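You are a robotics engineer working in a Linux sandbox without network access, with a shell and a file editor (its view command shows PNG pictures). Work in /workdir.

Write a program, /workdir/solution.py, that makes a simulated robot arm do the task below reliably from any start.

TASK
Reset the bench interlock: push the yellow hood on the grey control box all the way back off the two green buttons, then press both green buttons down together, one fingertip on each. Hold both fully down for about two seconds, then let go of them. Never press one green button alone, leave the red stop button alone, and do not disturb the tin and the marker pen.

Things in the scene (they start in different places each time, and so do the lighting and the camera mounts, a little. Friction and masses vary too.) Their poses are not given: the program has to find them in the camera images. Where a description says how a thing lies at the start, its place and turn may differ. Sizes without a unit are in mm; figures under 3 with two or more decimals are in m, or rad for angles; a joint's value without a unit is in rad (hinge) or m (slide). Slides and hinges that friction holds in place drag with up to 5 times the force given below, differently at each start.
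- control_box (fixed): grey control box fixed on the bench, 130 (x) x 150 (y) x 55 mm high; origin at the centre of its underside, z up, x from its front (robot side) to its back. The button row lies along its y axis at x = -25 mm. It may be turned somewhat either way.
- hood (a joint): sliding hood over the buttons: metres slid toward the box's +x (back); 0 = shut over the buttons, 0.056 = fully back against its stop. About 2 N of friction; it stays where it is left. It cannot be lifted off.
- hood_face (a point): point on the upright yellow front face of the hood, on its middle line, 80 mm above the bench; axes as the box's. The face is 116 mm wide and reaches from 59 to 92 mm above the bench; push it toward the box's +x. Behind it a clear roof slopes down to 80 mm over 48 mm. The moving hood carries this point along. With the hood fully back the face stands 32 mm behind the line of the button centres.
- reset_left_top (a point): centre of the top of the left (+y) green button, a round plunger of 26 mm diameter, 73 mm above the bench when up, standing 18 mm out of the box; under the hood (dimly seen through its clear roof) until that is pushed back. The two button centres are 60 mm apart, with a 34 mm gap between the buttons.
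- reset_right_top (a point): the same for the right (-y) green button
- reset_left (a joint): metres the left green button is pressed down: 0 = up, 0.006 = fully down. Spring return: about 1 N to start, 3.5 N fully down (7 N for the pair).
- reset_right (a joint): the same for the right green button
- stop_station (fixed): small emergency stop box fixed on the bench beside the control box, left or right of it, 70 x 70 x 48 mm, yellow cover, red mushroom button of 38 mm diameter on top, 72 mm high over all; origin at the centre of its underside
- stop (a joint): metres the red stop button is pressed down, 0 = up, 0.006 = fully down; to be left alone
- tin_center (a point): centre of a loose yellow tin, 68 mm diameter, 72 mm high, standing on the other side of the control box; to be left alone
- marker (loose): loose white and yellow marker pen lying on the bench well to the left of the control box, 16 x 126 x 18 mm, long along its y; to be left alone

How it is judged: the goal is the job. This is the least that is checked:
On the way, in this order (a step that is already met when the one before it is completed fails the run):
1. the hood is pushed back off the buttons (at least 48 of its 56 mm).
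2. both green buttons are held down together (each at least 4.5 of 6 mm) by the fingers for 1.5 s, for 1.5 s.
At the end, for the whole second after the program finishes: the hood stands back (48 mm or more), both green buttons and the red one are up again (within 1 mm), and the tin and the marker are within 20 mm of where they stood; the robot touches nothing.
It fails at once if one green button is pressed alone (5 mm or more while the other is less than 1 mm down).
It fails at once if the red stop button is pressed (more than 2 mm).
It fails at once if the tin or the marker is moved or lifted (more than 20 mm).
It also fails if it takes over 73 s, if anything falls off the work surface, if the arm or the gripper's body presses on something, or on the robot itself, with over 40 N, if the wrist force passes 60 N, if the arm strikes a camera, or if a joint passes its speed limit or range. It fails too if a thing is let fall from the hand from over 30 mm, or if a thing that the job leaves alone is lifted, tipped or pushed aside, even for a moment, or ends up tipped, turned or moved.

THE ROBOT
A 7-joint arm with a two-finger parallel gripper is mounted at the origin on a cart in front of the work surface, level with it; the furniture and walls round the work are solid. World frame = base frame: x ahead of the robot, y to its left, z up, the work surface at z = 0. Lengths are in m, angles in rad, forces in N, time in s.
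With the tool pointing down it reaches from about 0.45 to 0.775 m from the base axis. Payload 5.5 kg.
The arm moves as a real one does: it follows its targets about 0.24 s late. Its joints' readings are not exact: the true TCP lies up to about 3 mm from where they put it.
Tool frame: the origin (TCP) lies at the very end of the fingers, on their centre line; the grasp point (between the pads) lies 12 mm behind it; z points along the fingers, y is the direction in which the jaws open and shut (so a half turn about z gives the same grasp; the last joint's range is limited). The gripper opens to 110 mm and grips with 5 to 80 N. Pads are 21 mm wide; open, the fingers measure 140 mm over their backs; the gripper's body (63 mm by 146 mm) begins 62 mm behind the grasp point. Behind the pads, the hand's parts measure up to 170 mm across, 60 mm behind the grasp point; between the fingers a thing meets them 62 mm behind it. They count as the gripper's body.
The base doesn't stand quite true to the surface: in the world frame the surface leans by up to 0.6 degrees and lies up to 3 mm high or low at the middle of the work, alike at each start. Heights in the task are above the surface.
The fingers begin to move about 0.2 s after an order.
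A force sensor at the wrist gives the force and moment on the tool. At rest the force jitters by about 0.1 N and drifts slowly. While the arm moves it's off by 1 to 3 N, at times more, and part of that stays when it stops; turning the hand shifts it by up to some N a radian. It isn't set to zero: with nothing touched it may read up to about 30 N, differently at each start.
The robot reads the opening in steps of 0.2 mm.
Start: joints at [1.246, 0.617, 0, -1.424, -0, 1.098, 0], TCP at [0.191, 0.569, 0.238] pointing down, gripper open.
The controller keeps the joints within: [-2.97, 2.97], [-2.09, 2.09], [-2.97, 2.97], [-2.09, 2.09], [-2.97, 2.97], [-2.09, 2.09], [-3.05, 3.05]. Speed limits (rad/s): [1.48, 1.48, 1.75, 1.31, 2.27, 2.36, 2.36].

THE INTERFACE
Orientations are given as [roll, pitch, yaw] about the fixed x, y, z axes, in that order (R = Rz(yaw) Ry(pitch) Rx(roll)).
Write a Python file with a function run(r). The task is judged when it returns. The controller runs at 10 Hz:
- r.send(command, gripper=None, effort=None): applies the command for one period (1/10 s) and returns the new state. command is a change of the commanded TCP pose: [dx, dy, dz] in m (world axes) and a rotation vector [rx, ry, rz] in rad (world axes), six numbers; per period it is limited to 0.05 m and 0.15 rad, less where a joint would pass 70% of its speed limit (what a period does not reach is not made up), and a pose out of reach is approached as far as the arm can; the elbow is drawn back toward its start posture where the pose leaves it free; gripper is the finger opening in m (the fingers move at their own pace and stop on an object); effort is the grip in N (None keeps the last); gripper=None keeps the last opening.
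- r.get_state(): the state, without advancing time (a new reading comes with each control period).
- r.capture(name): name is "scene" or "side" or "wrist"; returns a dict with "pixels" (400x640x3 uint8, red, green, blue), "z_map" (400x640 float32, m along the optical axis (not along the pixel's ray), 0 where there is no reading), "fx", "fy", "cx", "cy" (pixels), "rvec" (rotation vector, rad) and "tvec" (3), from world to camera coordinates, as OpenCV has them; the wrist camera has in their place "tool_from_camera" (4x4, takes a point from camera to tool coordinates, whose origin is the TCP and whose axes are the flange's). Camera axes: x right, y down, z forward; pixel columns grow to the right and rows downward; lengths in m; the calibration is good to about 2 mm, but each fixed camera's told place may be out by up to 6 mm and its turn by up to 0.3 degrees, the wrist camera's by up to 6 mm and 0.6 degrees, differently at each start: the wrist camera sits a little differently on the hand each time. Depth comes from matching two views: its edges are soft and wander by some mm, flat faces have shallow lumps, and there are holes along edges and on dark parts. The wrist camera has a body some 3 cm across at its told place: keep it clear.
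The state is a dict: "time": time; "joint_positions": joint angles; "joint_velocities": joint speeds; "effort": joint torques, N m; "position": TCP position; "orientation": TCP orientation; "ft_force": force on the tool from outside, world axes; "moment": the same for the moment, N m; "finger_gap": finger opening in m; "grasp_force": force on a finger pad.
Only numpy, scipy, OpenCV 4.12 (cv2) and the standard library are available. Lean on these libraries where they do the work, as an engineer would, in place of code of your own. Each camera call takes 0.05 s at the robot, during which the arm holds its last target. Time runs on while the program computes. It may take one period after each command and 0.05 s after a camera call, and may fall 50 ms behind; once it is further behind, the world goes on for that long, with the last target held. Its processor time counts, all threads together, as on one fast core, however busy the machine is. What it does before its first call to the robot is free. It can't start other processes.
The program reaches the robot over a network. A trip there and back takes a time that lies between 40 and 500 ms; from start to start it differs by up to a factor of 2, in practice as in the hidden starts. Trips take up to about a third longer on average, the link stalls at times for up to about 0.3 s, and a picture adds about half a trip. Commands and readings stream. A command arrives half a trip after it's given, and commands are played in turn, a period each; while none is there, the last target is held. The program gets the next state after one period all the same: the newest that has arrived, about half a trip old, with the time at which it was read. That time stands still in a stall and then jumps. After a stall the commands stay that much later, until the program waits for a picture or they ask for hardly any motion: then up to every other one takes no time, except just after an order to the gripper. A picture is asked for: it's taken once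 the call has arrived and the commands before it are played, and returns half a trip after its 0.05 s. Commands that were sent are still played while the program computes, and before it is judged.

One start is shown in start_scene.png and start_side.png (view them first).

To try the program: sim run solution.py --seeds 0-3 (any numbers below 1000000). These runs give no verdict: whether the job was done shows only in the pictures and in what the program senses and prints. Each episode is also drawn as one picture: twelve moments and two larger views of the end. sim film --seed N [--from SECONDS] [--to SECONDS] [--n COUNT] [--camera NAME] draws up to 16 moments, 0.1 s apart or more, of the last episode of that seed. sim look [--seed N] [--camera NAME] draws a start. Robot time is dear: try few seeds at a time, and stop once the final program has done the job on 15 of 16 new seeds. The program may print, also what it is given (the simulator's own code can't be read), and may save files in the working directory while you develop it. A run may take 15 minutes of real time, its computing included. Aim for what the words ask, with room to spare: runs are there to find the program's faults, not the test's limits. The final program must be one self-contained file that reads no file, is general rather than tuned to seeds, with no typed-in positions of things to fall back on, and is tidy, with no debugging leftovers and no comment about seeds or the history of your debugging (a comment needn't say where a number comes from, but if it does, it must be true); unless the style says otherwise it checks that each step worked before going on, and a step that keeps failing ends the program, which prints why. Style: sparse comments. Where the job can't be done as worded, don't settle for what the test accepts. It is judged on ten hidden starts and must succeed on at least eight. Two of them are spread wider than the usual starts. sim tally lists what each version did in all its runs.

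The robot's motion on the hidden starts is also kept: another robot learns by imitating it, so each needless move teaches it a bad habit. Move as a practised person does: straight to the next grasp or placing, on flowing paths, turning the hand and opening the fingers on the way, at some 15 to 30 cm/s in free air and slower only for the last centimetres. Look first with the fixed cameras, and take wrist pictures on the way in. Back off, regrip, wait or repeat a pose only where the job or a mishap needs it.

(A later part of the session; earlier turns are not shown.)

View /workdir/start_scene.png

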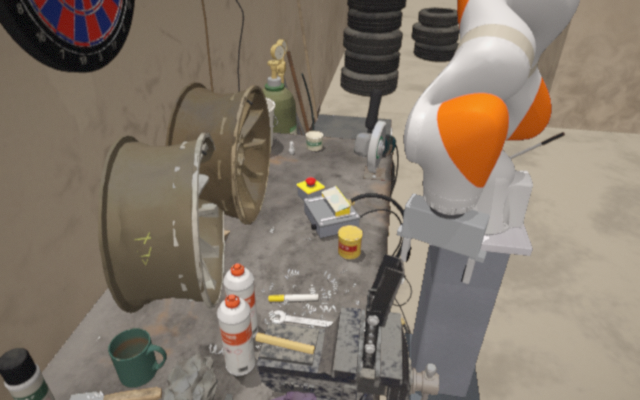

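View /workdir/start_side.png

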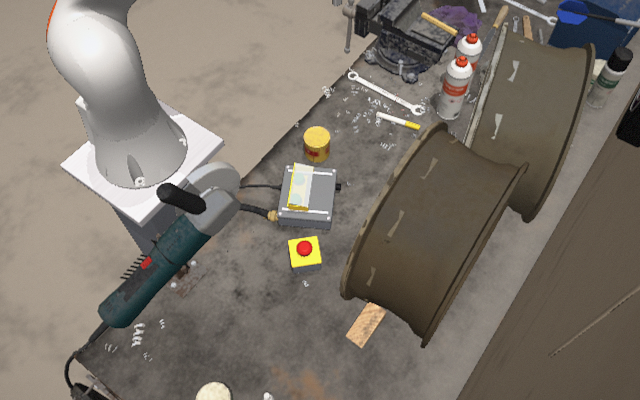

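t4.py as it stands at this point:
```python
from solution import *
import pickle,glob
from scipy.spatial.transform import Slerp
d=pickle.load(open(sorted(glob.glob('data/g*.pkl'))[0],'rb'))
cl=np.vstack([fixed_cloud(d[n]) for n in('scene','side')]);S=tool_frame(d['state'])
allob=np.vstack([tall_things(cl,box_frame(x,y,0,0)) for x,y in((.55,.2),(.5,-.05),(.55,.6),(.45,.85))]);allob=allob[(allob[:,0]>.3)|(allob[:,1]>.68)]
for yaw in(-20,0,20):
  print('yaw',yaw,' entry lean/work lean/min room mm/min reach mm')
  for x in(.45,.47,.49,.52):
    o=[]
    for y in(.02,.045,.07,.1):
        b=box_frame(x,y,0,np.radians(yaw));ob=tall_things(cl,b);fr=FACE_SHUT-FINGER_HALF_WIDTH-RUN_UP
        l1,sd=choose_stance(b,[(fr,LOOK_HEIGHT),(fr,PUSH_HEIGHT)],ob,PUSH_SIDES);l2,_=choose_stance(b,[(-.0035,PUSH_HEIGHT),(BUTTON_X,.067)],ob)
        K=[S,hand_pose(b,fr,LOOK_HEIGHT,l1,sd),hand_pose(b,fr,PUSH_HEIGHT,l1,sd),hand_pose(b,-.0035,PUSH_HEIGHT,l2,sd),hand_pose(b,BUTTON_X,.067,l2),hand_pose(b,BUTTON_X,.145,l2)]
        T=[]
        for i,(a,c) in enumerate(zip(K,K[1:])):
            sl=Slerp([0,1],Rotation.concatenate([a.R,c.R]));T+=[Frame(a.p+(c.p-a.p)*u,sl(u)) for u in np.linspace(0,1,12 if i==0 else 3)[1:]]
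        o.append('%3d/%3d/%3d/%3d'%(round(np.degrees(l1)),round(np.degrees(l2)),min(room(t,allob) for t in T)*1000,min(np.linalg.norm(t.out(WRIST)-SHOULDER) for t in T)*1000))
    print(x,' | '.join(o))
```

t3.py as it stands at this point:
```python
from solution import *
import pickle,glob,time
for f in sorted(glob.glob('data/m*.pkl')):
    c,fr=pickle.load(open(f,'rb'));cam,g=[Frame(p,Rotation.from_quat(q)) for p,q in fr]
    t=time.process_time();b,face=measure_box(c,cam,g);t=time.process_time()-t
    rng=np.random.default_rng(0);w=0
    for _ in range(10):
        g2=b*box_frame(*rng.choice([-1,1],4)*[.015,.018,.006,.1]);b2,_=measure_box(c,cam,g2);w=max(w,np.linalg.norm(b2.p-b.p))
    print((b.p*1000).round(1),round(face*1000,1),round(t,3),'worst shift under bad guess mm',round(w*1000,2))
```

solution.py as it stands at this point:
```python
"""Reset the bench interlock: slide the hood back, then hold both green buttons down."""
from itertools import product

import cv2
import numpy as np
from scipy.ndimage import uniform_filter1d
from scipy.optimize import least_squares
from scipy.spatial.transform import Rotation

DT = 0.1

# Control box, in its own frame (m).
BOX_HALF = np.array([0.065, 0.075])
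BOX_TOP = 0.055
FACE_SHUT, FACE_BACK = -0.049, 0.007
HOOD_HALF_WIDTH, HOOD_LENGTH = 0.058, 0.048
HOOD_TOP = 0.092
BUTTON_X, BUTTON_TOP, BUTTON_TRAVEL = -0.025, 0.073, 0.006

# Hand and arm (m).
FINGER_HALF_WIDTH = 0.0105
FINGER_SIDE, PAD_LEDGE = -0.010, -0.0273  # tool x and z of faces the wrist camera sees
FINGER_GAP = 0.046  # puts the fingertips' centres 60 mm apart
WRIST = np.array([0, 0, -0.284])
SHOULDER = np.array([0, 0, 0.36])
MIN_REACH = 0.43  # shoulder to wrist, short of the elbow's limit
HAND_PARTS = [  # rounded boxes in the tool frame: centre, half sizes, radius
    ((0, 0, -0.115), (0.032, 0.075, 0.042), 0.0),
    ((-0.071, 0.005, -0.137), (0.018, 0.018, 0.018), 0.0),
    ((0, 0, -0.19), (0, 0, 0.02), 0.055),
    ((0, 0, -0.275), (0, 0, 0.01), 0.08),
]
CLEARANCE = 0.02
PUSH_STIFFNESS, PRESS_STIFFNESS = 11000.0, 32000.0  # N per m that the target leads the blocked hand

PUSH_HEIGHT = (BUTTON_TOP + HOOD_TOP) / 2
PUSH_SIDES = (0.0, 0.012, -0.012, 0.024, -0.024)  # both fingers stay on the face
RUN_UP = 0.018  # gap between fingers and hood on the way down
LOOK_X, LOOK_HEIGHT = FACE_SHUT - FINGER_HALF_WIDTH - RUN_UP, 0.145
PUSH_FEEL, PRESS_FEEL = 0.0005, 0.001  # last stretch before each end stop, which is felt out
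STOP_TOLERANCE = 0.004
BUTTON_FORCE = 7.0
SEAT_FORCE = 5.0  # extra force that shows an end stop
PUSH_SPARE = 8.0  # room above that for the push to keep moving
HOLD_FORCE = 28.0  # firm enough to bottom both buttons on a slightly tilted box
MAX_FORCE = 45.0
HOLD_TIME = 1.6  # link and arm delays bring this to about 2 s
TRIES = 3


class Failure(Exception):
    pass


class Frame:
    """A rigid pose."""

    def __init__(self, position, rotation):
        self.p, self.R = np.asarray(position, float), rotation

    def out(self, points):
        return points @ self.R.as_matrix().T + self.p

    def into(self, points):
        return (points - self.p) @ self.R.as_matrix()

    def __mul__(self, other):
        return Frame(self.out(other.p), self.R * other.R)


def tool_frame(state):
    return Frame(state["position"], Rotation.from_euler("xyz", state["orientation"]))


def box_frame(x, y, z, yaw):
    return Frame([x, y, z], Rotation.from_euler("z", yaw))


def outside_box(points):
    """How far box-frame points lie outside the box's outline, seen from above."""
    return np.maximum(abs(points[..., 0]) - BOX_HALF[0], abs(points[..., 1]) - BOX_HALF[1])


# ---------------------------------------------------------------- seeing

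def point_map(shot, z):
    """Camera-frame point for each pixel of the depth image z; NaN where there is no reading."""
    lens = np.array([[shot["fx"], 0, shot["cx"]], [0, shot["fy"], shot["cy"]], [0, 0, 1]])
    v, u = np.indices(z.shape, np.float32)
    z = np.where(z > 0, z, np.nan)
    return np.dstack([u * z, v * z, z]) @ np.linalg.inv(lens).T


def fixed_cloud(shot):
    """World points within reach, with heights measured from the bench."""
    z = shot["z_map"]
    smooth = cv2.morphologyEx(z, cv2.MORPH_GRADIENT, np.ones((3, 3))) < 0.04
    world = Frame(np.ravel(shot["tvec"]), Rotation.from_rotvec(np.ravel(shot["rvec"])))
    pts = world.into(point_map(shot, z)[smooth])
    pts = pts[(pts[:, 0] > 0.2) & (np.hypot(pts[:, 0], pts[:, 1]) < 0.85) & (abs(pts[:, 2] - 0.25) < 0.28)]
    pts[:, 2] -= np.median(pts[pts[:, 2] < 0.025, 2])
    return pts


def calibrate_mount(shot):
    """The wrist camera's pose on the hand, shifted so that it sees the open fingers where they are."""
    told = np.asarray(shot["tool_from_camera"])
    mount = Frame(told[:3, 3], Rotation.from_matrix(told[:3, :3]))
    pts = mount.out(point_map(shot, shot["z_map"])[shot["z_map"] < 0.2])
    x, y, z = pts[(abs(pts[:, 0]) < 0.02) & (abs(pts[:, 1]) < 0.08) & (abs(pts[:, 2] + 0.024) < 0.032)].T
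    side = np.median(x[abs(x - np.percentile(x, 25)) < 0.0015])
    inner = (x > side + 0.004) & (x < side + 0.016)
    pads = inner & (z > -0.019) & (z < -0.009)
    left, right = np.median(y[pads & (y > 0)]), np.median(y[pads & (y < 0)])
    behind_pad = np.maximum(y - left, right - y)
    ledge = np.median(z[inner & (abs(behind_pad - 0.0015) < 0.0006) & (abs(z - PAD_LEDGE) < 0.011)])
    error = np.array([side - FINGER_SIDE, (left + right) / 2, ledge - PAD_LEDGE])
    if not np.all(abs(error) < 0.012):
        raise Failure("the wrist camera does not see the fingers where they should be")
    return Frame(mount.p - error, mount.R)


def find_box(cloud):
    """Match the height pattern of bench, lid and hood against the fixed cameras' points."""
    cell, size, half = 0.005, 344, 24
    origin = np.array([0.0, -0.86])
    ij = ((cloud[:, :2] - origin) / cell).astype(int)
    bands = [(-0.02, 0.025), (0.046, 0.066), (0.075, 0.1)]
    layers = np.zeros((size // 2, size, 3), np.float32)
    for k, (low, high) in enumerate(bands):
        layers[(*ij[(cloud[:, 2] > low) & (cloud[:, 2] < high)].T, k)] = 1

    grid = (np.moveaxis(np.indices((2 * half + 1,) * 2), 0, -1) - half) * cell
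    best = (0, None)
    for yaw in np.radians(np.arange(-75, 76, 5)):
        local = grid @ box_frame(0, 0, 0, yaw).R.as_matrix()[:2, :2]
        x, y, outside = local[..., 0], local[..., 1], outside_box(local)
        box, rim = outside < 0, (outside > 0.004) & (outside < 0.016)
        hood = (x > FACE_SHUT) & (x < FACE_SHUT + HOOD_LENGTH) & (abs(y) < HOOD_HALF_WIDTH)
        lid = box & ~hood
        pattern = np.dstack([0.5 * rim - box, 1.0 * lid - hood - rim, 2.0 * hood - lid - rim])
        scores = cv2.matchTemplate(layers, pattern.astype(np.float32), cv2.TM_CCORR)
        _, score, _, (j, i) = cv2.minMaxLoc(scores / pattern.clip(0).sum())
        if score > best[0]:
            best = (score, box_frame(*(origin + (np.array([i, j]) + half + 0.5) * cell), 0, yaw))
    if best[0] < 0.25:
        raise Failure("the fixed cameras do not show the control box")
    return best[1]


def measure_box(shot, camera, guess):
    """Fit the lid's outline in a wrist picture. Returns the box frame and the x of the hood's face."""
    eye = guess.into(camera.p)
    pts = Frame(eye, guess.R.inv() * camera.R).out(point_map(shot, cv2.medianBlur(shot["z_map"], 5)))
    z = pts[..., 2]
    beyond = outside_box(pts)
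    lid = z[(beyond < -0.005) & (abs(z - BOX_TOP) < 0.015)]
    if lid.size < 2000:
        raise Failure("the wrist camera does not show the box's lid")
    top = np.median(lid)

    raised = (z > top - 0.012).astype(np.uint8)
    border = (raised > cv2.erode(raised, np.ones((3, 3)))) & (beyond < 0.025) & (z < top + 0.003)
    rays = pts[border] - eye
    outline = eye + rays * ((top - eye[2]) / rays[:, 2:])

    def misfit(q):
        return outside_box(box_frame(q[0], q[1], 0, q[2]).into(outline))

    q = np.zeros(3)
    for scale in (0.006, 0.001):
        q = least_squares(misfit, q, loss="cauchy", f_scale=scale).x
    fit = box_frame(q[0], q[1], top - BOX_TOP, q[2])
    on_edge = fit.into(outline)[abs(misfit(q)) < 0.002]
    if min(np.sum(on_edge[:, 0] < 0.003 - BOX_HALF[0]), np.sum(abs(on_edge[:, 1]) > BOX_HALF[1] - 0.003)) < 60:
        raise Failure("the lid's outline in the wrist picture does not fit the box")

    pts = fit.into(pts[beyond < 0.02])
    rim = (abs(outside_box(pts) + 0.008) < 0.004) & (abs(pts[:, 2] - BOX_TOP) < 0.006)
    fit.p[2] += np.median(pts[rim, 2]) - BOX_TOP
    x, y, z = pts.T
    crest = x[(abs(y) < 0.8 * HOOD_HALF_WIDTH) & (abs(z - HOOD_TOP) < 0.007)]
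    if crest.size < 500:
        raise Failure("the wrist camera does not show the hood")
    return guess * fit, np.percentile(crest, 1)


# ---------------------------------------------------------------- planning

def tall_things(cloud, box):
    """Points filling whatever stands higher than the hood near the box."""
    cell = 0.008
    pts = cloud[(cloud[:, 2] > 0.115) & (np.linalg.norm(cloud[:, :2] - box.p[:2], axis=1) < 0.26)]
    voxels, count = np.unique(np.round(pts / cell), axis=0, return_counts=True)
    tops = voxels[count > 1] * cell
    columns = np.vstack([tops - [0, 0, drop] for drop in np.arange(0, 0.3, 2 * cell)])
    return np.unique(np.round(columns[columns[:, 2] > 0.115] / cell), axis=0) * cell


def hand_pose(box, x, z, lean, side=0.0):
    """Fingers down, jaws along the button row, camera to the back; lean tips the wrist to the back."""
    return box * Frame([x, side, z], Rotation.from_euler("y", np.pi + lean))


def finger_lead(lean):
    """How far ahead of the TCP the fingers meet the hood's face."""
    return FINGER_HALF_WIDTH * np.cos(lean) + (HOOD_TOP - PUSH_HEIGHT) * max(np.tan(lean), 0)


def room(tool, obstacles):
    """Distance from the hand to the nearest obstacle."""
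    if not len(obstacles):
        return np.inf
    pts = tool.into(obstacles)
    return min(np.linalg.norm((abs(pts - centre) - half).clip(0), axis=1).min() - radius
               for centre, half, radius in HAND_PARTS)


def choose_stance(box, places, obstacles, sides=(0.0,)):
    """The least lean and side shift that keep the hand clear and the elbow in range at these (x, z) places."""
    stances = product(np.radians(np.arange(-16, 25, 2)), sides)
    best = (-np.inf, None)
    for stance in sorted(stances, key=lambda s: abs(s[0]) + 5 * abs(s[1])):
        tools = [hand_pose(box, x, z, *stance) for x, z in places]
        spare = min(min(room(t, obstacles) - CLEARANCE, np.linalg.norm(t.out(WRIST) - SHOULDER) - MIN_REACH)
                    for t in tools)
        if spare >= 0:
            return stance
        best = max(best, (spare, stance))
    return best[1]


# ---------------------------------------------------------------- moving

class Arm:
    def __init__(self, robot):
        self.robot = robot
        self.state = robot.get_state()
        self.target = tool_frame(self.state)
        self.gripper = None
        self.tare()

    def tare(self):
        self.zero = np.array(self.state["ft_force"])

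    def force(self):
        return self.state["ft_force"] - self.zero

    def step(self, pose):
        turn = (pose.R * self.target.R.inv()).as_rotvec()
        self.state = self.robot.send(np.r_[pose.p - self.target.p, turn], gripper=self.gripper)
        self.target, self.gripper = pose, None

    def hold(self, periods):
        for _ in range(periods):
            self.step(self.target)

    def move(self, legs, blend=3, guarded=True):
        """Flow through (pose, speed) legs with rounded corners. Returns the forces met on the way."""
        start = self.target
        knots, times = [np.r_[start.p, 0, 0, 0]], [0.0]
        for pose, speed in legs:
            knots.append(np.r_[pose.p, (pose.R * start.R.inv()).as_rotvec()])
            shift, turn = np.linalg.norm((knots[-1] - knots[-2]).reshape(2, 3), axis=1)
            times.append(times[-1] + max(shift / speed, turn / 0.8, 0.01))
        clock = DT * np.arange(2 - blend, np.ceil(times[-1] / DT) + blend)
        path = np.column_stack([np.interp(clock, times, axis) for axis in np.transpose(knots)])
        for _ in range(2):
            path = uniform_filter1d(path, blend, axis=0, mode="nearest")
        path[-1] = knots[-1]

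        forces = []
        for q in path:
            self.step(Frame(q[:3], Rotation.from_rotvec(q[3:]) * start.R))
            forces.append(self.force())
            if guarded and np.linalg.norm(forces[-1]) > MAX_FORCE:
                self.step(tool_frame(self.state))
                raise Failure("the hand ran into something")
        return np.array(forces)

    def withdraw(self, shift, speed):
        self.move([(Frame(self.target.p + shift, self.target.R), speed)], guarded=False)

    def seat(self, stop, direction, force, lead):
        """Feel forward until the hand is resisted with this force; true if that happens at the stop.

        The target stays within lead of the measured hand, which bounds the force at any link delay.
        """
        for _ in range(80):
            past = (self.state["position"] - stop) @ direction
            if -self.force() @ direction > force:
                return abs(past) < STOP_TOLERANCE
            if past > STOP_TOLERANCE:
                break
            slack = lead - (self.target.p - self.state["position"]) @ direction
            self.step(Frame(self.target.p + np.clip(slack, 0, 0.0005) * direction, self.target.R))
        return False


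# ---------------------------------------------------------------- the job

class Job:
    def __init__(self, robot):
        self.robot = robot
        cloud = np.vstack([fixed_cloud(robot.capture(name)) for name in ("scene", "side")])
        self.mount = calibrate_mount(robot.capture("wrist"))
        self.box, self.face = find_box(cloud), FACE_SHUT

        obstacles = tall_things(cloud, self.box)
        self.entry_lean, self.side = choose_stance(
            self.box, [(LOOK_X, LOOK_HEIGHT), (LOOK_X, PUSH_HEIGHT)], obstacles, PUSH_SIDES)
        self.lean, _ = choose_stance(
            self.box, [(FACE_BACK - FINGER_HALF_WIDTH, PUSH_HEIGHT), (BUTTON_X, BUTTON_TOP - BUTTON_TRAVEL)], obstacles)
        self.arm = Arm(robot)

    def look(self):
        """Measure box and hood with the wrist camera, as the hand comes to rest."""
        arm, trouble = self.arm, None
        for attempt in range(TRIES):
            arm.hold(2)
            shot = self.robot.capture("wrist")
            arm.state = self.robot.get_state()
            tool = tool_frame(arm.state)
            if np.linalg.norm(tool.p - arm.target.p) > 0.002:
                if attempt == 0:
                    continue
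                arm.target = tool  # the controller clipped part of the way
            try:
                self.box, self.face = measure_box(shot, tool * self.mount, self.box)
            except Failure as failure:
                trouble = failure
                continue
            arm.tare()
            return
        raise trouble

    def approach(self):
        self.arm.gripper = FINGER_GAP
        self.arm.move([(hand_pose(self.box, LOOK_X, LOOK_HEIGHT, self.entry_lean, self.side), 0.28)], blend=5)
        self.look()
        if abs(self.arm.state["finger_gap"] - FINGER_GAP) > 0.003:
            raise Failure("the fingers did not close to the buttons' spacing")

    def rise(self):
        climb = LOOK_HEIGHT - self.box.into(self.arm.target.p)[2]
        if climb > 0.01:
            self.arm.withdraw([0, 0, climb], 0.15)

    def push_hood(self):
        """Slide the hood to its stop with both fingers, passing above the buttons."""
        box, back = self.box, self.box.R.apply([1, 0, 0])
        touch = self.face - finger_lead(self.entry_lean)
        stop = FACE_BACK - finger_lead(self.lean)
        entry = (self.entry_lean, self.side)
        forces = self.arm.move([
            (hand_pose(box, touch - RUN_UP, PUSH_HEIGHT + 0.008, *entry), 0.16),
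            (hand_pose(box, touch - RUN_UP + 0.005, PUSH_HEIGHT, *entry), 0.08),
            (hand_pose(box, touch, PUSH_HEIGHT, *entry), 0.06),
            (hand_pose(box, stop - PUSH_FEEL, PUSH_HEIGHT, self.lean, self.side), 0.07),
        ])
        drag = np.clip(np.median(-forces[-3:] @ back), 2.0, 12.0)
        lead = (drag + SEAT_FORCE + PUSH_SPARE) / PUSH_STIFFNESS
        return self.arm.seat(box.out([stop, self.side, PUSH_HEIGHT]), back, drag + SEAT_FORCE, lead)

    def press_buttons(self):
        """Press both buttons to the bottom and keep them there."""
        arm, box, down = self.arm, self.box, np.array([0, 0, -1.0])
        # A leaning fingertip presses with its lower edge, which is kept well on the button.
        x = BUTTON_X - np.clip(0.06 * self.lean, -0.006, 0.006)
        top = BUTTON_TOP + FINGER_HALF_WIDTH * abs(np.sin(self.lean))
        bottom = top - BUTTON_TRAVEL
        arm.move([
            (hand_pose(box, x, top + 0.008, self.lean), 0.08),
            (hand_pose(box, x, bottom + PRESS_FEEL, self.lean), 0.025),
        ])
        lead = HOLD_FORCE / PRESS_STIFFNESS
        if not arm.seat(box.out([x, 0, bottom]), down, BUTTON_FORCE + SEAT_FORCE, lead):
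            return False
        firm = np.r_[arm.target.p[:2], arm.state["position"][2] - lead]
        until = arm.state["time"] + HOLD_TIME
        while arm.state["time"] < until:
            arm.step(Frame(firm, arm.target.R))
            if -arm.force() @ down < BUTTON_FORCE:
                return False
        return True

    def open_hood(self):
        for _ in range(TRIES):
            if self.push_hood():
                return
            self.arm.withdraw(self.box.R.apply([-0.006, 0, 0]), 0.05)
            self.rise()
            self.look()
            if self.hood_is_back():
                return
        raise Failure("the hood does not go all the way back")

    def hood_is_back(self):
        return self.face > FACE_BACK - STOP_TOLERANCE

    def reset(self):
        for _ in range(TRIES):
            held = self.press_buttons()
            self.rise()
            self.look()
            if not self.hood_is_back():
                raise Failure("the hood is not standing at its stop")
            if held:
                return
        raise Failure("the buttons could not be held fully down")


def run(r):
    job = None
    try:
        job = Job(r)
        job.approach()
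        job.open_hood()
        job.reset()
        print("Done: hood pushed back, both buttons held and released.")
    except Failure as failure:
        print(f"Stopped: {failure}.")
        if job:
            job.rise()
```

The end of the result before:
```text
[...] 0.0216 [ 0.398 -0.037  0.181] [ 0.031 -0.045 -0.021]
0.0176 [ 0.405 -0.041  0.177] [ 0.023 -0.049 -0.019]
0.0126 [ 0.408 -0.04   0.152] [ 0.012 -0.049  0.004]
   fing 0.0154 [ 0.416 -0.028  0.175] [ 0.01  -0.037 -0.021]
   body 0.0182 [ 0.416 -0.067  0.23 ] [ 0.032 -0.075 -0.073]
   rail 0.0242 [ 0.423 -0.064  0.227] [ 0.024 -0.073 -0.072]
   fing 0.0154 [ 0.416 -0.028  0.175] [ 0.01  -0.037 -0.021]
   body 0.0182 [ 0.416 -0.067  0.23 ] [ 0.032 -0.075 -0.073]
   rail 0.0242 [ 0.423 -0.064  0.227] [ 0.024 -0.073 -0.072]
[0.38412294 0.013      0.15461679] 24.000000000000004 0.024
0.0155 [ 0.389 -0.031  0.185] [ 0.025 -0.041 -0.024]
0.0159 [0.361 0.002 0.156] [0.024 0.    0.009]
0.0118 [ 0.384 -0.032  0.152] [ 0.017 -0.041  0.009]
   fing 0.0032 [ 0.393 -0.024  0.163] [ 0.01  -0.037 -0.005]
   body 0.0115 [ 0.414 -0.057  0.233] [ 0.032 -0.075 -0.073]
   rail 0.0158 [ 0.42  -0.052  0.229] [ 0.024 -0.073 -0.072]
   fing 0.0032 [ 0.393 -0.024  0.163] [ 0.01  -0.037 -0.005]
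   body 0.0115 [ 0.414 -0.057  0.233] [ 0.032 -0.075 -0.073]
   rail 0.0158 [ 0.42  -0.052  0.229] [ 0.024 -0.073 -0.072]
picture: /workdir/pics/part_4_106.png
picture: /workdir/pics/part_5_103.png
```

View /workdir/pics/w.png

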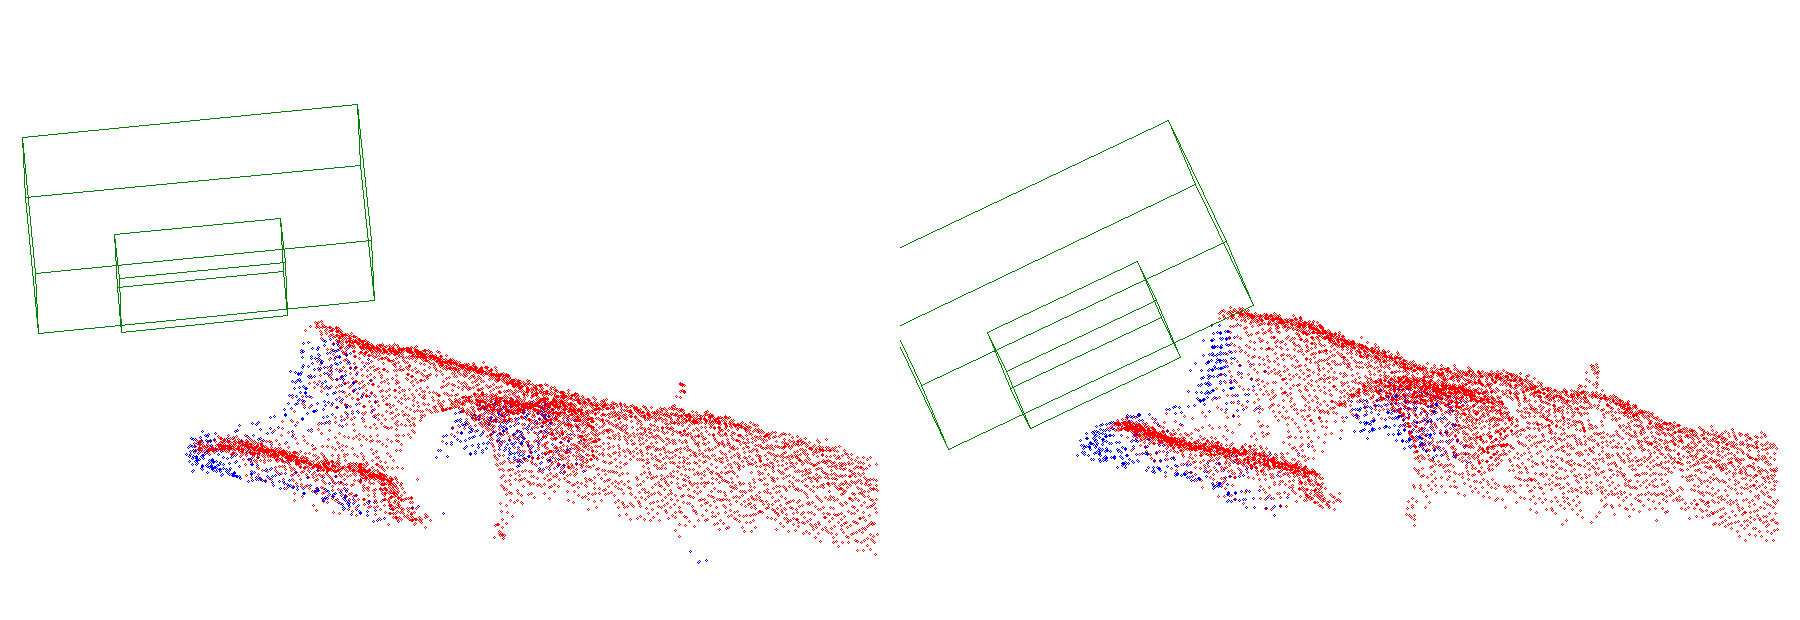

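```bash
cd /workdir; cat > t8.py <<'E'
from v1 import *
import v1,pickle,glob
v1.HAND_PARTS.append(((0,0,-.037),(.0105,.037,.037),0))
fs=sorted(glob.glob('data/g*.pkl'));d=pickle.load(open(fs[16],'rb'));cl=np.vstack([fixed_cloud(d[n]) for n in('scene','side')])
for x,y,yaw in((.478,-.047,-5),(.488,-.047,20),(.492,.003,-15),(.48,-.05,-25),(.48,-.02,0),(.48,.02,0),(.48,-.02,25),(.51,-.04,0)):
    b=box_frame(x,y,0,np.radians(yaw));ob=np.vstack([tall_things(cl,b),tall_things(cl,box_frame(.62,y,0,0))]);o=[]
    def ev(l,sd,tw):
        l=np.radians(l);z=.0825+.0105*np.sin(l);lead=.0105*np.cos(l)+.0095*np.tan(l);t=np.radians(tw)
        X=-.047-max(.0105*np.cos(l)+.010,lead+.004)-.037*abs(np.sin(t))
        return min(room(b*box_frame(X,sd,zz,t)*Frame([0,0,0],Rotation.from_euler('y',np.pi+l)),ob) for zz in(z,z+.02))
    for sds,tws in(((0,),(0,)),((0,.024),(0,)),((0,.024,.04),(0,10,20,-10))):
        r=max((ev(*a),*a) for a in product(range(10,46,5),sds,tws));o.append((round(r[0]*1000),)+r[1:])
    pr=[round(1000*room(hand_pose(b,-.031,.07,np.radians(l)),ob)) for l in(0,10,20,30)]
    print((x,y,yaw),o,'lean20..45',[round(ev(l,.024,0)*1000) for l in range(20,46,5)],'press',pr)
E
python3 t8.py
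```

```text
(0.478, -0.047, -5) [(0, 45, 0, 0), (0, 45, 0.024, 0), (3, 45, 0.04, 20)] lean20..45 [0, 0, 0, 0, 0, 0] press [-9, 12, 26, 35]
(0.488, -0.047, 20) [(0, 45, 0, 0), (0, 45, 0.024, 0), (0, 45, 0.04, 20)] lean20..45 [0, 0, 0, 0, 0, 0] press [-1, 18, 32, 31]
(0.492, 0.003, -15) [(16, 40, 0, 0), (20, 35, 0.024, 0), (44, 30, 0.04, 20)] lean20..45 [12, 13, 18, 20, 14, -3] press [0, 11, 24, 25]
(0.48, -0.05, -25) [(0, 45, 0, 0), (8, 40, 0.024, 0), (19, 35, 0.04, 20)] lean20..45 [0, 0, 0, 6, 8, 8] press [-4, 0, 13, 27]
(0.48, -0.02, 0) [(0, 45, 0, 0), (7, 35, 0.024, 0), (23, 45, 0.04, 20)] lean20..45 [0, 0, 7, 7, 7, 7] press [0, 15, 28, 33]
(0.48, 0.02, 0) [(19, 40, 0, 0), (26, 40, 0.024, 0), (44, 35, 0.04, 20)] lean20..45 [9, 12, 17, 22, 26, 10] press [1, 15, 28, 33]
(0.48, -0.02, 25) [(0, 45, 0, 0), (0, 45, 0.024, 0), (1, 35, 0.04, 0)] lean20..45 [0, 0, 0, 0, 0, 0] press [-3, 20, 34, 43]
(0.51, -0.04, 0) [(20, 30, 0, 0), (20, 30, 0.024, 0), (23, 30, 0.04, 20)] lean20..45 [20, 20, 20, 17, -2, -19] press [20, 44, 48, 3]
```

```bash
cd /workdir; python3 - <<'E'
s=open('v1.py').read()
def rep(a,b):
    global s
    assert a in s,a
    s=s.replace(a,b)
rep("from itertools import product\n","from itertools import product\nfrom typing import NamedTuple\n")
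rep("from scipy.ndimage import uniform_filter1d","from scipy.ndimage import distance_transform_edt, map_coordinates, uniform_filter1d")
a=s.index("FINGER_HALF_WIDTH = ");b=s.index("STOP_TOLERANCE =")
s=s[:a]+'''FINGER_HALF_WIDTH, FINGER_THICKNESS = 0.0105, 0.015
FINGER_SIDE, PAD_LEDGE = -0.010, -0.0273  # tool x and z of faces the wrist camera sees
BUTTON_GAP = 0.046  # puts one fingertip on the middle of each button
SHUT_GAP = 0.002
HAND_BOXES = [  # tool frame, centre and half sizes: gripper body, camera
    ((0, 0, -0.115), (0.032, 0.075, 0.042)),
    ((-0.071, 0.005, -0.137), (0.018, 0.018, 0.018)),
]
WRIST_BALLS = [(0, 0, -0.18, 0.055), (0, 0, -0.22, 0.06), (0, 0, -0.275, 0.085)]  # centre, radius
WRIST = np.array([0, 0, -0.284])
SHOULDER = np.array([0, 0, 0.36])
MIN_REACH = 0.43  # shoulder to wrist, short of the elbow's limit
PUSH_STIFFNESS, PRESS_STIFFNESS = 11000.0, 32000.0  # N per m that the target leads the blocked hand

CLEARANCE, FLIGHT_CLEARANCE, LEAST_CLEARANCE = 0.028, 0.04, 0.006
LOOK_HEIGHT = 0.145
PUSH_HEIGHT = (BUTTON_TOP + HOOD_TOP) / 2
RUN_UP = 0.015  # gap between fingers and hood on the way down
PUSH_FEEL, PRESS_FEEL = 0.0005, 0.001  # last stretch before each end stop, which is felt out
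FEEL_PER_RAD = 0.0015  # more of it when the hand has turned since its last look
'''+s[b:]
rep("SEAT_FORCE = 5.0","SEAT_FORCE = 6.0");rep("PUSH_SPARE = 8.0","PUSH_SPARE = 7.0")
rep('''        return Frame(self.out(other.p), self.R * other.R)
''','''        return Frame(self.out(other.p), self.R * other.R)

    def shifted(self, shift):
        return Frame(self.p + shift, self.R)

    def toward(self, other, share):
        turn = Rotation.from_rotvec(share * (other.R * self.R.inv()).as_rotvec())
        return Frame(self.p + share * (other.p - self.p), turn * self.R)
''')
# outline fit that also copes with oblique views
a=s.index("    raised = ");b=s.index("    q = np.zeros(3)")
s=s[:a]+'''    raised = (z > top - 0.012).astype(np.uint8)
    hidden = cv2.dilate((z > top + 0.008).astype(np.uint8), np.ones((11, 11))) > 0
    border = pts[(raised > cv2.erode(raised, np.ones((3, 3)))) & (beyond < 0.035) & ~hidden]
    rays = border - eye
    outline = eye + rays * ((top - eye[2]) / rays[:, 2:])

    def misfit(q):
        # A border pixel lies either on a wall facing the camera or on a ray grazing the lid's edge.
        box = box_frame(q[0], q[1], 0, q[2])
        return np.minimum(outside_box(box.into(border)), outside_box(box.into(outline)))

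'''+s[b:]
rep('''    on_edge = fit.into(outline)[abs(misfit(q)) < 0.002]
    if min(np.sum(on_edge[:, 0] < 0.003 - BOX_HALF[0]), np.sum(abs(on_edge[:, 1]) > BOX_HALF[1] - 0.003)) < 60:
''','''    on_edge = abs(fit.into(outline)[abs(misfit(q)) < 0.002, :2]) > BOX_HALF - 0.003
    if on_edge.sum(0).min() < 60:
''')
a=s.index("def tall_things");b=s.index("# ---------------------------------------------------------------- moving")
s=s[:a]+'''class Stance(NamedTuple):
    """How the hand stands. At zero the fingers point down, jaws along the button row, camera to the back."""
    lean: float = 0.0  # tips the wrist toward the camera's side
    twist: float = 0.0  # about the vertical
    side: float = 0.0  # along the button row
    gap: float = BUTTON_GAP

    def pose(self, box, x, z):
        return box * Frame([x, self.side, z], Rotation.from_euler("yz", [np.pi + self.lean, self.twist]))

    def at_face(self, box, face):
        """Pose with the fingers against a hood face at this x, their tips clear above the buttons."""
        lean = max(self.lean, 0)
        ahead = FINGER_HALF_WIDTH * np.cos(self.lean) + (HOOD_TOP - PUSH_HEIGHT) * np.tan(lean)
        ahead = ahead * np.cos(self.twist) + (self.gap / 2 + FINGER_THICKNESS) * abs(np.sin(self.twist))
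        return self.pose(box, face - ahead, PUSH_HEIGHT + FINGER_HALF_WIDTH * np.sin(lean))

    def on_buttons(self, box, height):
        """Pose with the fingertips' lowest edges at this height, well within the buttons' tops."""
        x = BUTTON_X - np.clip(0.06 * self.lean, -0.006, 0.006)
        return self.pose(box, x, height + FINGER_HALF_WIDTH * abs(np.sin(self.lean)))

    def finishing(self, work):
        """The stance in which a push that began in this one ends."""
        return self._replace(lean=work.lean, twist=0.0)


def drawn_back(pose, height):
    """The pose moved along the fingers to this height."""
    axis = pose.R.apply([0, 0, 1])
    return pose.shifted(axis * (height - pose.p[2]) / axis[2])


def hand_points(gap):
    """Points (x, y, z, radius) in the tool frame that outline fingers, gripper, camera and wrist."""
    fingers = ((0, 0, -0.037), (FINGER_HALF_WIDTH, gap / 2 + FINGER_THICKNESS, 0.037))
    grids = [list(product(*[np.linspace(c - h, c + h, int(h / 0.008) + 2) for c, h in zip(centre, half)], [0]))
             for centre, half in HAND_BOXES + [fingers]]
    return np.vstack(grids + [WRIST_BALLS])


class Clutter:
    """Distance field of whatever stands higher than the hood near the box."""
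    CELL = np.array([0.005, 0.005, 0.012])
    RADIUS, FLOOR = 0.3, 0.115

    def __init__(self, cloud, box, hand):
        def within(centre, radius):
            return np.linalg.norm(cloud[:, :2] - centre[:2], axis=1) < radius

        self.origin = np.r_[box.p[:2] - self.RADIUS - 0.06, 0.07]
        pts = cloud[(cloud[:, 2] > self.FLOOR) & within(box.p, self.RADIUS) & ~within(hand.p, 0.17)]
        pts = pts[KDTree(pts).query(pts, k=[4])[0][:, 0] < 0.008]
        tops = np.zeros((145, 145))
        np.maximum.at(tops, tuple(np.round((pts - self.origin) / self.CELL).astype(int).T[:2]), pts[:, 2])
        levels = self.origin[2] + self.CELL[2] * np.arange(38)
        free = (levels > tops[..., None] + self.CELL[2] / 2) | (levels < self.FLOOR)
        self.distance = distance_transform_edt(free, sampling=self.CELL)
        self.hands = {gap: hand_points(gap) for gap in (BUTTON_GAP, SHUT_GAP)}

    def room(self, tool, gap):
        """Distance from the hand to the clutter; less if the elbow comes close to its limit."""
        hand = self.hands[gap]
        cells = (tool.out(hand[:, :3]) - self.origin) / self.CELL
        distance = map_coordinates(self.distance, cells.T, order=1, cval=1.0) - hand[:, 3]
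        reach = np.linalg.norm(tool.out(WRIST) - SHOULDER) - MIN_REACH
        return min(distance.min(), np.inf if reach > 0 else LEAST_CLEARANCE + reach)

    def choose(self, options, poses_of, wanted, purpose):
        """The first option whose (pose, gap) pairs all have the wanted room, or else the roomiest."""
        best, most = None, LEAST_CLEARANCE
        for option in options:
            room = np.inf
            for pose, gap in poses_of(option):
                room = min(room, self.room(pose, gap))
                if room <= most:
                    break
            if room >= wanted:
                return option
            if room > most:
                best, most = option, room + 0.001
        if best is None:
            raise Failure(f"the hand has no room to {purpose}")
        return best


def look_pose(box, entry):
    return drawn_back(entry.at_face(box, FACE_SHUT - RUN_UP), box.p[2] + LOOK_HEIGHT)


def plan(cloud, box, start):
    """Stances for pressing and for meeting the hood, and a via pose for the flight, as plain as the clutter allows."""
    clutter = Clutter(cloud, box, start)

    def pressing(stance):
        down = stance.on_buttons(box, BUTTON_TOP - BUTTON_TRAVEL)
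        return [(pose, stance.gap) for pose in (down, stance.at_face(box, FACE_BACK), drawn_back(down, LOOK_HEIGHT))]

    leans = np.radians(sorted(range(-15, 41, 5), key=abs))
    work = clutter.choose([Stance(lean) for lean in leans if lean < 0.55], pressing, CLEARANCE, "press the buttons")

    def pushing(stance):
        yield stance.at_face(box, FACE_SHUT - RUN_UP), stance.gap
        yield look_pose(box, stance), stance.gap
        first, last = stance.at_face(box, FACE_SHUT), stance.finishing(work).at_face(box, FACE_BACK)
        for share in (0.25, 0.5, 0.75, 1.0):
            yield first.toward(last, share), stance.gap

    stances = [Stance(lean, 0.0, side) for lean, side in product(leans, (0.0, 0.024, -0.024))]
    stances += [Stance(lean, sign * twist, sign * 0.044, SHUT_GAP)
                for lean, twist, sign in product(leans, np.radians([0, 15, 30, 45]), (1, -1))]
    stances.sort(key=lambda s: abs(s.lean) + 0.5 * abs(s.twist) + 6 * abs(s.side) + 0.2 * (s.gap == SHUT_GAP))
    entry = clutter.choose(stances, pushing, CLEARANCE, "push the hood")

    goal = look_pose(box, entry)
    outward = np.r_[goal.p[:2], 0] / np.linalg.norm(goal.p[:2])

    def flying(via):
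        poses = [start.toward(via, share) for share in np.linspace(0.5, 1, 6)]
        return [(pose, entry.gap) for pose in poses + [via.toward(goal, share) for share in np.linspace(0.1, 1, 10)]]

    vias = [start.toward(goal, 0.75).shifted(bow * outward) for bow in (0, 0.025, 0.05, 0.075, 0.1)]
    wanted = min(FLIGHT_CLEARANCE, clutter.room(goal, entry.gap) - 0.002)
    return work, entry, clutter.choose(vias, flying, wanted, "reach the box")


'''+s[b:]
rep("from scipy.spatial.transform","from scipy.spatial import KDTree\nfrom scipy.spatial.transform")
rep('''    def withdraw(self, shift, speed):
        self.move([(Frame(self.target.p + shift, self.target.R), speed)], guarded=False)

''','')
rep("Frame(self.target.p + np.clip(slack, 0, 0.0005) * direction, self.target.R)","self.target.shifted(np.clip(slack, 0, 0.0005) * direction)")
rep('''    def seat(self''','''    def await_gap(self, gap):
        for _ in range(20):
            if abs(self.state["finger_gap"] - gap) < 0.003:
                return
            self.hold(1)
        raise Failure("the fingers do not reach the opening asked for")

    def seat(self''')
a=s.index("\n        obstacles = tall_things");b=s.index("    def look(")
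s=s[:a]+'''        self.arm = Arm(robot)
        self.work, self.entry, self.via = plan(cloud, self.box, self.arm.target)
        self.seen_from = self.arm.target

'''+s[b:]
rep("            arm.tare()\n","            arm.tare()\n            self.seen_from = tool\n")
a=s.index("    def approach(");b=s.index("def run(r)")
s=s[:a]+'''    def doubt(self, pose):
        return FEEL_PER_RAD * (pose.R * self.seen_from.R.inv()).magnitude()

    def approach(self):
        self.arm.gripper = self.entry.gap
        self.arm.move([(self.via, 0.28), (look_pose(self.box, self.entry), 0.26)], blend=5)
        self.look()
        self.arm.await_gap(self.entry.gap)

    def rise(self):
        height = self.box.p[2] + LOOK_HEIGHT
        if self.arm.target.p[2] < height - 0.01:
            self.arm.move([(drawn_back(self.arm.target, height), 0.15)], guarded=False)

    def push_hood(self):
        """Slide the hood to its stop; true if the stop is felt where it should be."""
        box, back = self.box, self.box.R.apply([1, 0, 0])
        ready = self.entry.at_face(box, self.face - RUN_UP)
        stop = self.entry.finishing(self.work).at_face(box, FACE_BACK)
        forces = self.arm.move([
            (drawn_back(ready, ready.p[2] + 0.008), 0.16),
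            (ready.shifted(0.003 * back), 0.07),
            (ready.shifted(RUN_UP * back), 0.05),
            (stop.shifted(-(PUSH_FEEL + self.doubt(stop)) * back), 0.07),
        ])
        drag = np.clip(np.median(-forces[-3:] @ back), 2.0, 12.0)
        return self.arm.seat(stop.p, back, drag + SEAT_FORCE, (drag + SEAT_FORCE + PUSH_SPARE) / PUSH_STIFFNESS)

    def press_buttons(self):
        """Press both buttons to the bottom; true if they were kept there for the whole time."""
        arm, down = self.arm, np.array([0, 0, -1.0])
        bottom = self.work.on_buttons(self.box, BUTTON_TOP - BUTTON_TRAVEL)
        legs = [(self.work.on_buttons(self.box, BUTTON_TOP + 0.008), 0.08),
                (bottom.shifted(-(PRESS_FEEL + self.doubt(bottom)) * down), 0.025)]
        if abs(arm.state["finger_gap"] - BUTTON_GAP) > 0.003:
            arm.gripper = BUTTON_GAP
            arm.move([legs.pop(0)])
            arm.await_gap(BUTTON_GAP)
            arm.tare()
        arm.move(legs)
        lead = HOLD_FORCE / PRESS_STIFFNESS
        if not arm.seat(bottom.p, down, BUTTON_FORCE + SEAT_FORCE, lead):
            return False
        firm = Frame(np.r_[bottom.p[:2], arm.state["position"][2] - lead], bottom.R)
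        until = arm.state["time"] + HOLD_TIME
        while arm.state["time"] < until:
            arm.step(firm)
            if -arm.force() @ down < BUTTON_FORCE:
                return False
        return True

    def open_hood(self):
        for _ in range(TRIES):
            if self.push_hood():
                return
            clear = self.arm.target.shifted(self.box.R.apply([-0.008, 0, 0]))
            above = drawn_back(clear, self.box.p[2] + LOOK_HEIGHT)
            self.arm.move([(clear, 0.04), (above, 0.15), (look_pose(self.box, self.entry), 0.15)], guarded=False)
            self.look()
        raise Failure("the hood does not go all the way back")

    def reset(self):
        for _ in range(TRIES):
            held = self.press_buttons()
            self.rise()
            self.look()
            if self.face < FACE_BACK - STOP_TOLERANCE:
                raise Failure("the hood is not standing at its stop")
            if held:
                return
        raise Failure("the buttons could not be held fully down")


'''+s[b:]
open('solution.py','w').write(s)
E
cat > t4.py <<'E'
from solution import *
import solution,pickle,glob,time
fs=sorted(glob.glob('data/g*.pkl'))
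_ch=Clutter.choose;R=[]
def ch(s,o,p,w,pu):
    r=_ch(s,o,p,w,pu);R.append(round(1000*min(s.room(*a) for a in p(r))));return r
Clutter.choose=ch
def show(cl,b,S):
    R.clear();t=time.process_time()
    try:w,e,v=plan(cl,b,S)
    except Failure as x:print(b.p[:2].round(3),b.R.as_rotvec(degrees=True)[2].round(),x,R);return
    print(b.p[:2].round(3),b.R.as_rotvec(degrees=True)[2].round(),'work',round(np.degrees(w.lean)),'entry',np.degrees(e[:2]).round(),e[2:],'bow',np.linalg.norm(v.p-S.toward(look_pose(b,e),.75).p).round(3),R,round(time.process_time()-t,2))
for i,f in enumerate(fs):
    d=pickle.load(open(f,'rb'));cl=np.vstack([fixed_cloud(d[n]) for n in('scene','side')]);print(i,end=' ');show(cl,find_box(cl),tool_frame(d['state']))
d=pickle.load(open(fs[16],'rb'));cl=np.vstack([fixed_cloud(d[n]) for n in('scene','side')])
for x,y,yaw in product((.48,.6),(-.07,-.03,.02,.28),(-40,-20,0,20,40)):show(cl,box_frame(x,y,0,np.radians(yaw)),tool_frame(d['state']))
E
python3 t4.py; python3 t3.py
```

```text
0 [0.498 0.128] 20.0 work 0 entry [0. 0.] (0.0, 0.046) bow 0.0 [90, 48, 55] 0.09
1 [0.512 0.057] 5.0 work 0 entry [10.  0.] (0.024, 0.046) bow 0.0 [47, 29, 49] 0.09
2 [0.473 0.093] -10.0 work 0 entry [5. 0.] (0.024, 0.046) bow 0.0 [46, 41, 50] 0.09
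3 [0.572 0.158] 0.0 work 0 entry [0. 0.] (0.0, 0.046) bow 0.0 [45, 45, 116] 0.1
4 [0.562 0.123] 5.0 work 0 entry [0. 0.] (0.0, 0.046) bow 0.0 [57, 57, 97] 0.09
5 [0.488 0.098] -10.0 work 0 entry [5. 0.] (0.0, 0.046) bow 0.0 [63, 30, 37] 0.08
6 [0.492 0.113] -10.0 work 0 entry [0. 0.] (0.0, 0.046) bow 0.0 [73, 41, 47] 0.09
7 [0.582 0.118] 5.0 work 0 entry [0. 0.] (0.0, 0.046) bow 0.0 [29, 29, 98] 0.09
8 [0.538 0.057] -15.0 work 0 entry [0. 0.] (0.0, 0.046) bow 0.0 [69, 46, 53] 0.09
9 [0.508 0.113] -10.0 work 0 entry [0. 0.] (0.0, 0.046) bow 0.0 [80, 51, 51] 0.11
10 [0.498 0.098] -10.0 work 0 entry [5. 0.] (0.0, 0.046) bow 0.0 [64, 31, 37] 0.08
11 [0.518 0.118] 45.0 work 0 entry [0. 0.] (0.0, 0.046) bow 0.0 [97, 74, 79] 0.08
12 [0.548 0.103] 0.0 work 0 entry [0. 0.] (0.0, 0.046) bow 0.0 [65, 65, 73] 0.09
13 [0.478 0.277] 0.0 work 0 entry [0. 0.] (0.0, 0.046) bow 0.0 [125, 125, 179] 0.07
14 [0.518 0.273] -5.0 work 0 entry [0. 0.] (0.0, 0.046) bow 0.0 [82, 82, 150] 0.07
15 [0.508 0.247] 25.0 work 0 entry [0. 0.] (0.0, 0.046) bow 0.0 [97, 97, 144] 0.09
16 [ 0.488 -0.047] 20.0 work 20 entry [ 40. -45.] (-0.044, 0.002) bow 0.05 [33, 27, 26] 0.09
17 [ 0.512 -0.037] 0.0 work 0 entry [25.  0.] (0.044, 0.002) bow 0.0 [38, 29, 35] 0.09
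18 [0.508 0.172] -20.0 work 0 entry [0. 0.] (0.0, 0.046) bow 0.0 [102, 102, 119] 0.08
19 [0.458 0.138] 25.0 work 0 entry [10.  0.] (0.0, 0.046) bow 0.0 [80, 42, 56] 0.07
20 [0.488 0.133] 0.0 work 0 entry [0. 0.] (0.0, 0.046) bow 0.0 [81, 41, 51] 0.08
21 [0.578 0.068] 10.0 work 0 entry [0. 0.] (0.0, 0.046) bow 0.0 [41, 41, 73] 0.11
22 [0.548 0.192] 0.0 work 0 entry [0. 0.] (0.0, 0.046) bow 0.0 [60, 60, 131] 0.08
23 [0.492 0.003] -15.0 work 20 entry [10. 30.] (0.044, 0.002) bow 0.0 [29, 29, 46] 0.09
24 [0.518 0.052] 5.0 work 0 entry [0. 0.] (0.024, 0.046) bow 0.0 [58, 31, 41] 0.08
25 [ 0.503 -0.007] -5.0 work 0 entry [10. 30.] (0.044, 0.002) bow 0.0 [29, 30, 48] 0.09
26 [0.468 0.247] 25.0 work 0 entry [0. 0.] (0.0, 0.046) bow 0.0 [142, 123, 126] 0.06
27 [0.538 0.148] -25.0 work 0 entry [0. 0.] (0.0, 0.046) bow 0.0 [78, 78, 120] 0.09
28 [0.498 0.093] -15.0 work 0 entry [0. 0.] (0.0, 0.046) bow 0.0 [63, 30, 37] 0.08
29 [0.498 0.088] 0.0 work 0 entry [0. 0.] (0.0, 0.046) bow 0.025 [59, 30, 33] 0.1
30 [ 0.518 -0.002] 5.0 work 0 entry [25.  0.] (0.0, 0.046) bow 0.0 [47, 28, 33] 0.09
31 [0.538 0.243] 0.0 work 0 entry [0. 0.] (0.0, 0.046) bow 0.0 [70, 70, 140] 0.08
32 [0.532 0.142] 10.0 work 0 entry [0. 0.] (0.0, 0.046) bow 0.0 [80, 80, 91] 0.09
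33 [ 0.478 -0.047] -5.0 work 25 entry [30. 45.] (0.044, 0.002) bow 0.0 [33, 21, 41] 0.09
34 [0.542 0.093] -15.0 work 0 entry [0. 0.] (0.0, 0.046) bow 0.0 [66, 66, 77] 0.09
35 [0.562 0.047] 5.0 work 0 entry [0. 0.] (0.0, 0.046) bow 0.0 [46, 46, 57] 0.09
36 [0.568 0.202] 0.0 work 0 entry [0. 0.] (0.0, 0.046) bow 0.0 [40, 40, 111] 0.08
37 [0.468 0.113] 20.0 work 0 entry [15.  0.] (0.0, 0.046) bow 0.0 [58, 32, 59] 0.07
38 [ 0.568 -0.047] 20.0 work 0 entry [0. 0.] (0.0, 0.046) bow 0.0 [50, 39, 44] 0.08
39 [0.532 0.152] 20.0 work 0 entry [0. 0.] (0.0, 0.046) bow 0.0 [80, 80, 99] 0.09
40 [0.503 0.083] 25.0 work 0 entry [0. 0.] (0.0, 0.046) bow 0.025 [82, 33, 39] 0.08
41 [0.558 0.162] 15.0 work 0 entry [0. 0.] (0.0, 0.046) bow 0.0 [54, 54, 121] 0.11
[ 0.48 -0.07] -40.0 work 30 entry [20. 45.] (0.044, 0.002) bow 0.0 [15, 26, 53] 0.33
[ 0.48 -0.07] -20.0 work 25 entry [30. 45.] (0.044, 0.002) bow 0.0 [33, 24, 46] 0.13
[ 0.48 -0.07] 0.0 work 20 entry [40. 45.] (0.044, 0.002) bow 0.0 [29, 11, 37] 0.09
[ 0.48 -0.07] 20.0 work 25 entry [ 30. -30.] (-0.044, 0.002) bow 0.1 [24, 25, 36] 0.1
[ 0.48 -0.07] 40.0 work 30 entry [ 10. -45.] (-0.044, 0.002) bow 0.1 [12, 12, 34] 0.09
[ 0.48 -0.03] -40.0 the hand has no room to press the buttons []
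[ 0.48 -0.03] -20.0 work 25 entry [15. 45.] (0.044, 0.002) bow 0.0 [20, 22, 48] 0.09
[ 0.48 -0.03] 0.0 work 20 entry [40. 45.] (0.044, 0.002) bow 0.0 [29, 28, 62] 0.09
[ 0.48 -0.03] 20.0 work 20 entry [ 30. -30.] (-0.044, 0.002) bow 0.1 [31, 15, 29] 0.1
[ 0.48 -0.03] 40.0 work 25 entry [ 15. -45.] (-0.044, 0.002) bow 0.1 [30, 23, 43] 0.1
[0.48 0.02] -40.0 work 0 entry [0. 0.] (0.024, 0.046) bow 0.0 [17, 29, 34] 0.08
[0.48 0.02] -20.0 work 25 entry [25.  0.] (0.024, 0.046) bow 0.0 [13, 24, 38] 0.11
[0.48 0.02] 0.0 work 20 entry [10. 30.] (0.044, 0.002) bow 0.0 [29, 31, 48] 0.09
[0.48 0.02] 20.0 work 5 entry [30. 15.] (0.044, 0.002) bow 0.0 [28, 32, 57] 0.09
[0.48 0.02] 40.0 work 5 entry [ 25. -45.] (-0.044, 0.002) bow 0.075 [36, 30, 44] 0.1
[0.48 0.28] -40.0 work 0 entry [0. 0.] (0.0, 0.046) bow 0.0 [133, 133, 189] 0.07
[0.48 0.28] -20.0 work 0 entry [0. 0.] (0.0, 0.046) bow 0.0 [127, 127, 192] 0.07
[0.48 0.28] 0.0 work 0 entry [0. 0.] (0.0, 0.046) bow 0.0 [127, 127, 187] 0.07
[0.48 0.28] 20.0 work 0 entry [0. 0.] (0.0, 0.046) bow 0.0 [130, 130, 164] 0.07
[0.48 0.28] 40.0 work 0 entry [0. 0.] (0.0, 0.046) bow 0.0 [133, 133, 165] 0.07
[ 0.6  -0.07] -40.0 work 0 entry [0. 0.] (0.0, 0.046) bow 0.0 [29, 29, 48] 0.09
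[ 0.6  -0.07] -20.0 work -10 entry [0. 0.] (0.0, 0.046) bow 0.0 [37, 37, 41] 0.09
[ 0.6  -0.07] 0.0 work -5 entry [0. 0.] (0.0, 0.046) bow 0.0 [30, 30, 48] 0.08
[ 0.6  -0.07] 20.0 work -5 entry [0. 0.] (0.0, 0.046) bow 0.0 [30, 30, 56] 0.09
[ 0.6  -0.07] 40.0 work 0 entry [0. 0.] (0.0, 0.046) bow 0.025 [30, 30, 44] 0.08
[ 0.6  -0.03] -40.0 work -5 entry [0. 0.] (0.0, 0.046) bow 0.0 [33, 33, 66] 0.09
[ 0.6  -0.03] -20.0 work -10 entry [0. 0.] (0.0, 0.046) bow 0.0 [37, 37, 53] 0.09
[ 0.6  -0.03] 0.0 work -5 entry [0. 0.] (0.0, 0.046) bow 0.0 [30, 30, 58] 0.09
[ 0.6  -0.03] 20.0 work -5 entry [0. 0.] (0.0, 0.046) bow 0.0 [31, 31, 70] 0.09
[ 0.6  -0.03] 40.0 work -5 entry [0. 0.] (0.0, 0.046) bow 0.0 [34, 34, 55] 0.09
[0.6  0.02] -40.0 work -5 entry [0. 0.] (0.0, 0.046) bow 0.0 [33, 33, 73] 0.09
[0.6  0.02] -20.0 work -10 entry [0. 0.] (0.0, 0.046) bow 0.0 [34, 34, 71] 0.09
[0.6  0.02] 0.0 work -10 entry [0. 0.] (0.0, 0.046) bow 0.0 [37, 37, 73] 0.09
[0.6  0.02] 20.0 work -5 entry [0. 0.] (0.0, 0.046) bow 0.0 [30, 30, 82] 0.09
[0.6  0.02] 40.0 work -5 entry [0. 0.] (0.0, 0.046) bow 0.0 [35, 35, 81] 0.09
[0.6  0.28] -40.0 work -10 entry [0. 0.] (0.0, 0.046) bow 0.0 [30, 30, 69] 0.08
[0.6  0.28] -20.0 work -15 entry [0. 0.] (0.0, 0.046) bow 0.0 [38, 38, 74] 0.08
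[0.6  0.28] 0.0 work -10 entry [0. 0.] (0.0, 0.046) bow 0.0 [31, 31, 80] 0.07
[0.6  0.28] 20.0 work -10 entry [0. 0.] (0.0, 0.046) bow 0.0 [31, 31, 77] 0.08
[0.6  0.28] 40.0 work -10 entry [0. 0.] (0.0, 0.046) bow 0.0 [38, 38, 74] 0.08
[492.5 112.7   3.1] -39.1 0.024 worst shift under bad guess mm 0.06
[516.  247.1   3.6] -47.7 0.026 worst shift under bad guess mm 0.03
[568.9 158.6   3. ] -43.6 0.021 worst shift under bad guess mm 0.04
[510.4  45.1   3.4] -41.6 0.023 worst shift under bad guess mm 0.08
[569.1 157.6   4.2] 6.8 0.02 worst shift under bad guess mm 0.03
[509.6  44.2   4. ] 6.5 0.021 worst shift under bad guess mm 0.14
[516.  247.1   3.6] -47.7 0.025 worst shift under bad guess mm 0.03
[492.5 112.7   3.1] -39.1 0.021 worst shift under bad guess mm 0.06
[510.7  43.8   3.1] -41.6 0.02 worst shift under bad guess mm 0.07
[537.3  58.    2.5] -42.5 0.023 worst shift under bad guess mm 0.08
[515.5 247.8   5.5] 6.5 0.021 worst shift under bad guess mm 0.07
[509.5  44.6   4.2] 7.1 0.067 worst shift under bad guess mm 0.06
[536.9  57.9   3.4] 6.7 0.02 worst shift under bad guess mm 0.03
[491.6 112.1   6.1] 7.3 0.021 worst shift under bad guess mm 0.16
[510.4  43.5   2.8] -41.2 0.058 worst shift under bad guess mm 0.04
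[509.4  44.4   4.2] 6.8 0.02 worst shift under bad guess mm 0.11
[582.9 114.6   2.9] -42.9 0.019 worst shift under bad guess mm 0.05
[582.  115.1   4.9] -43.4 0.077 worst shift under bad guess mm 0.02
[582.  115.    5.3] 6.8 0.081 worst shift under bad guess mm 0.04
[582.1 115.    4.7] 6.9 0.095 worst shift under bad guess mm 0.06
```

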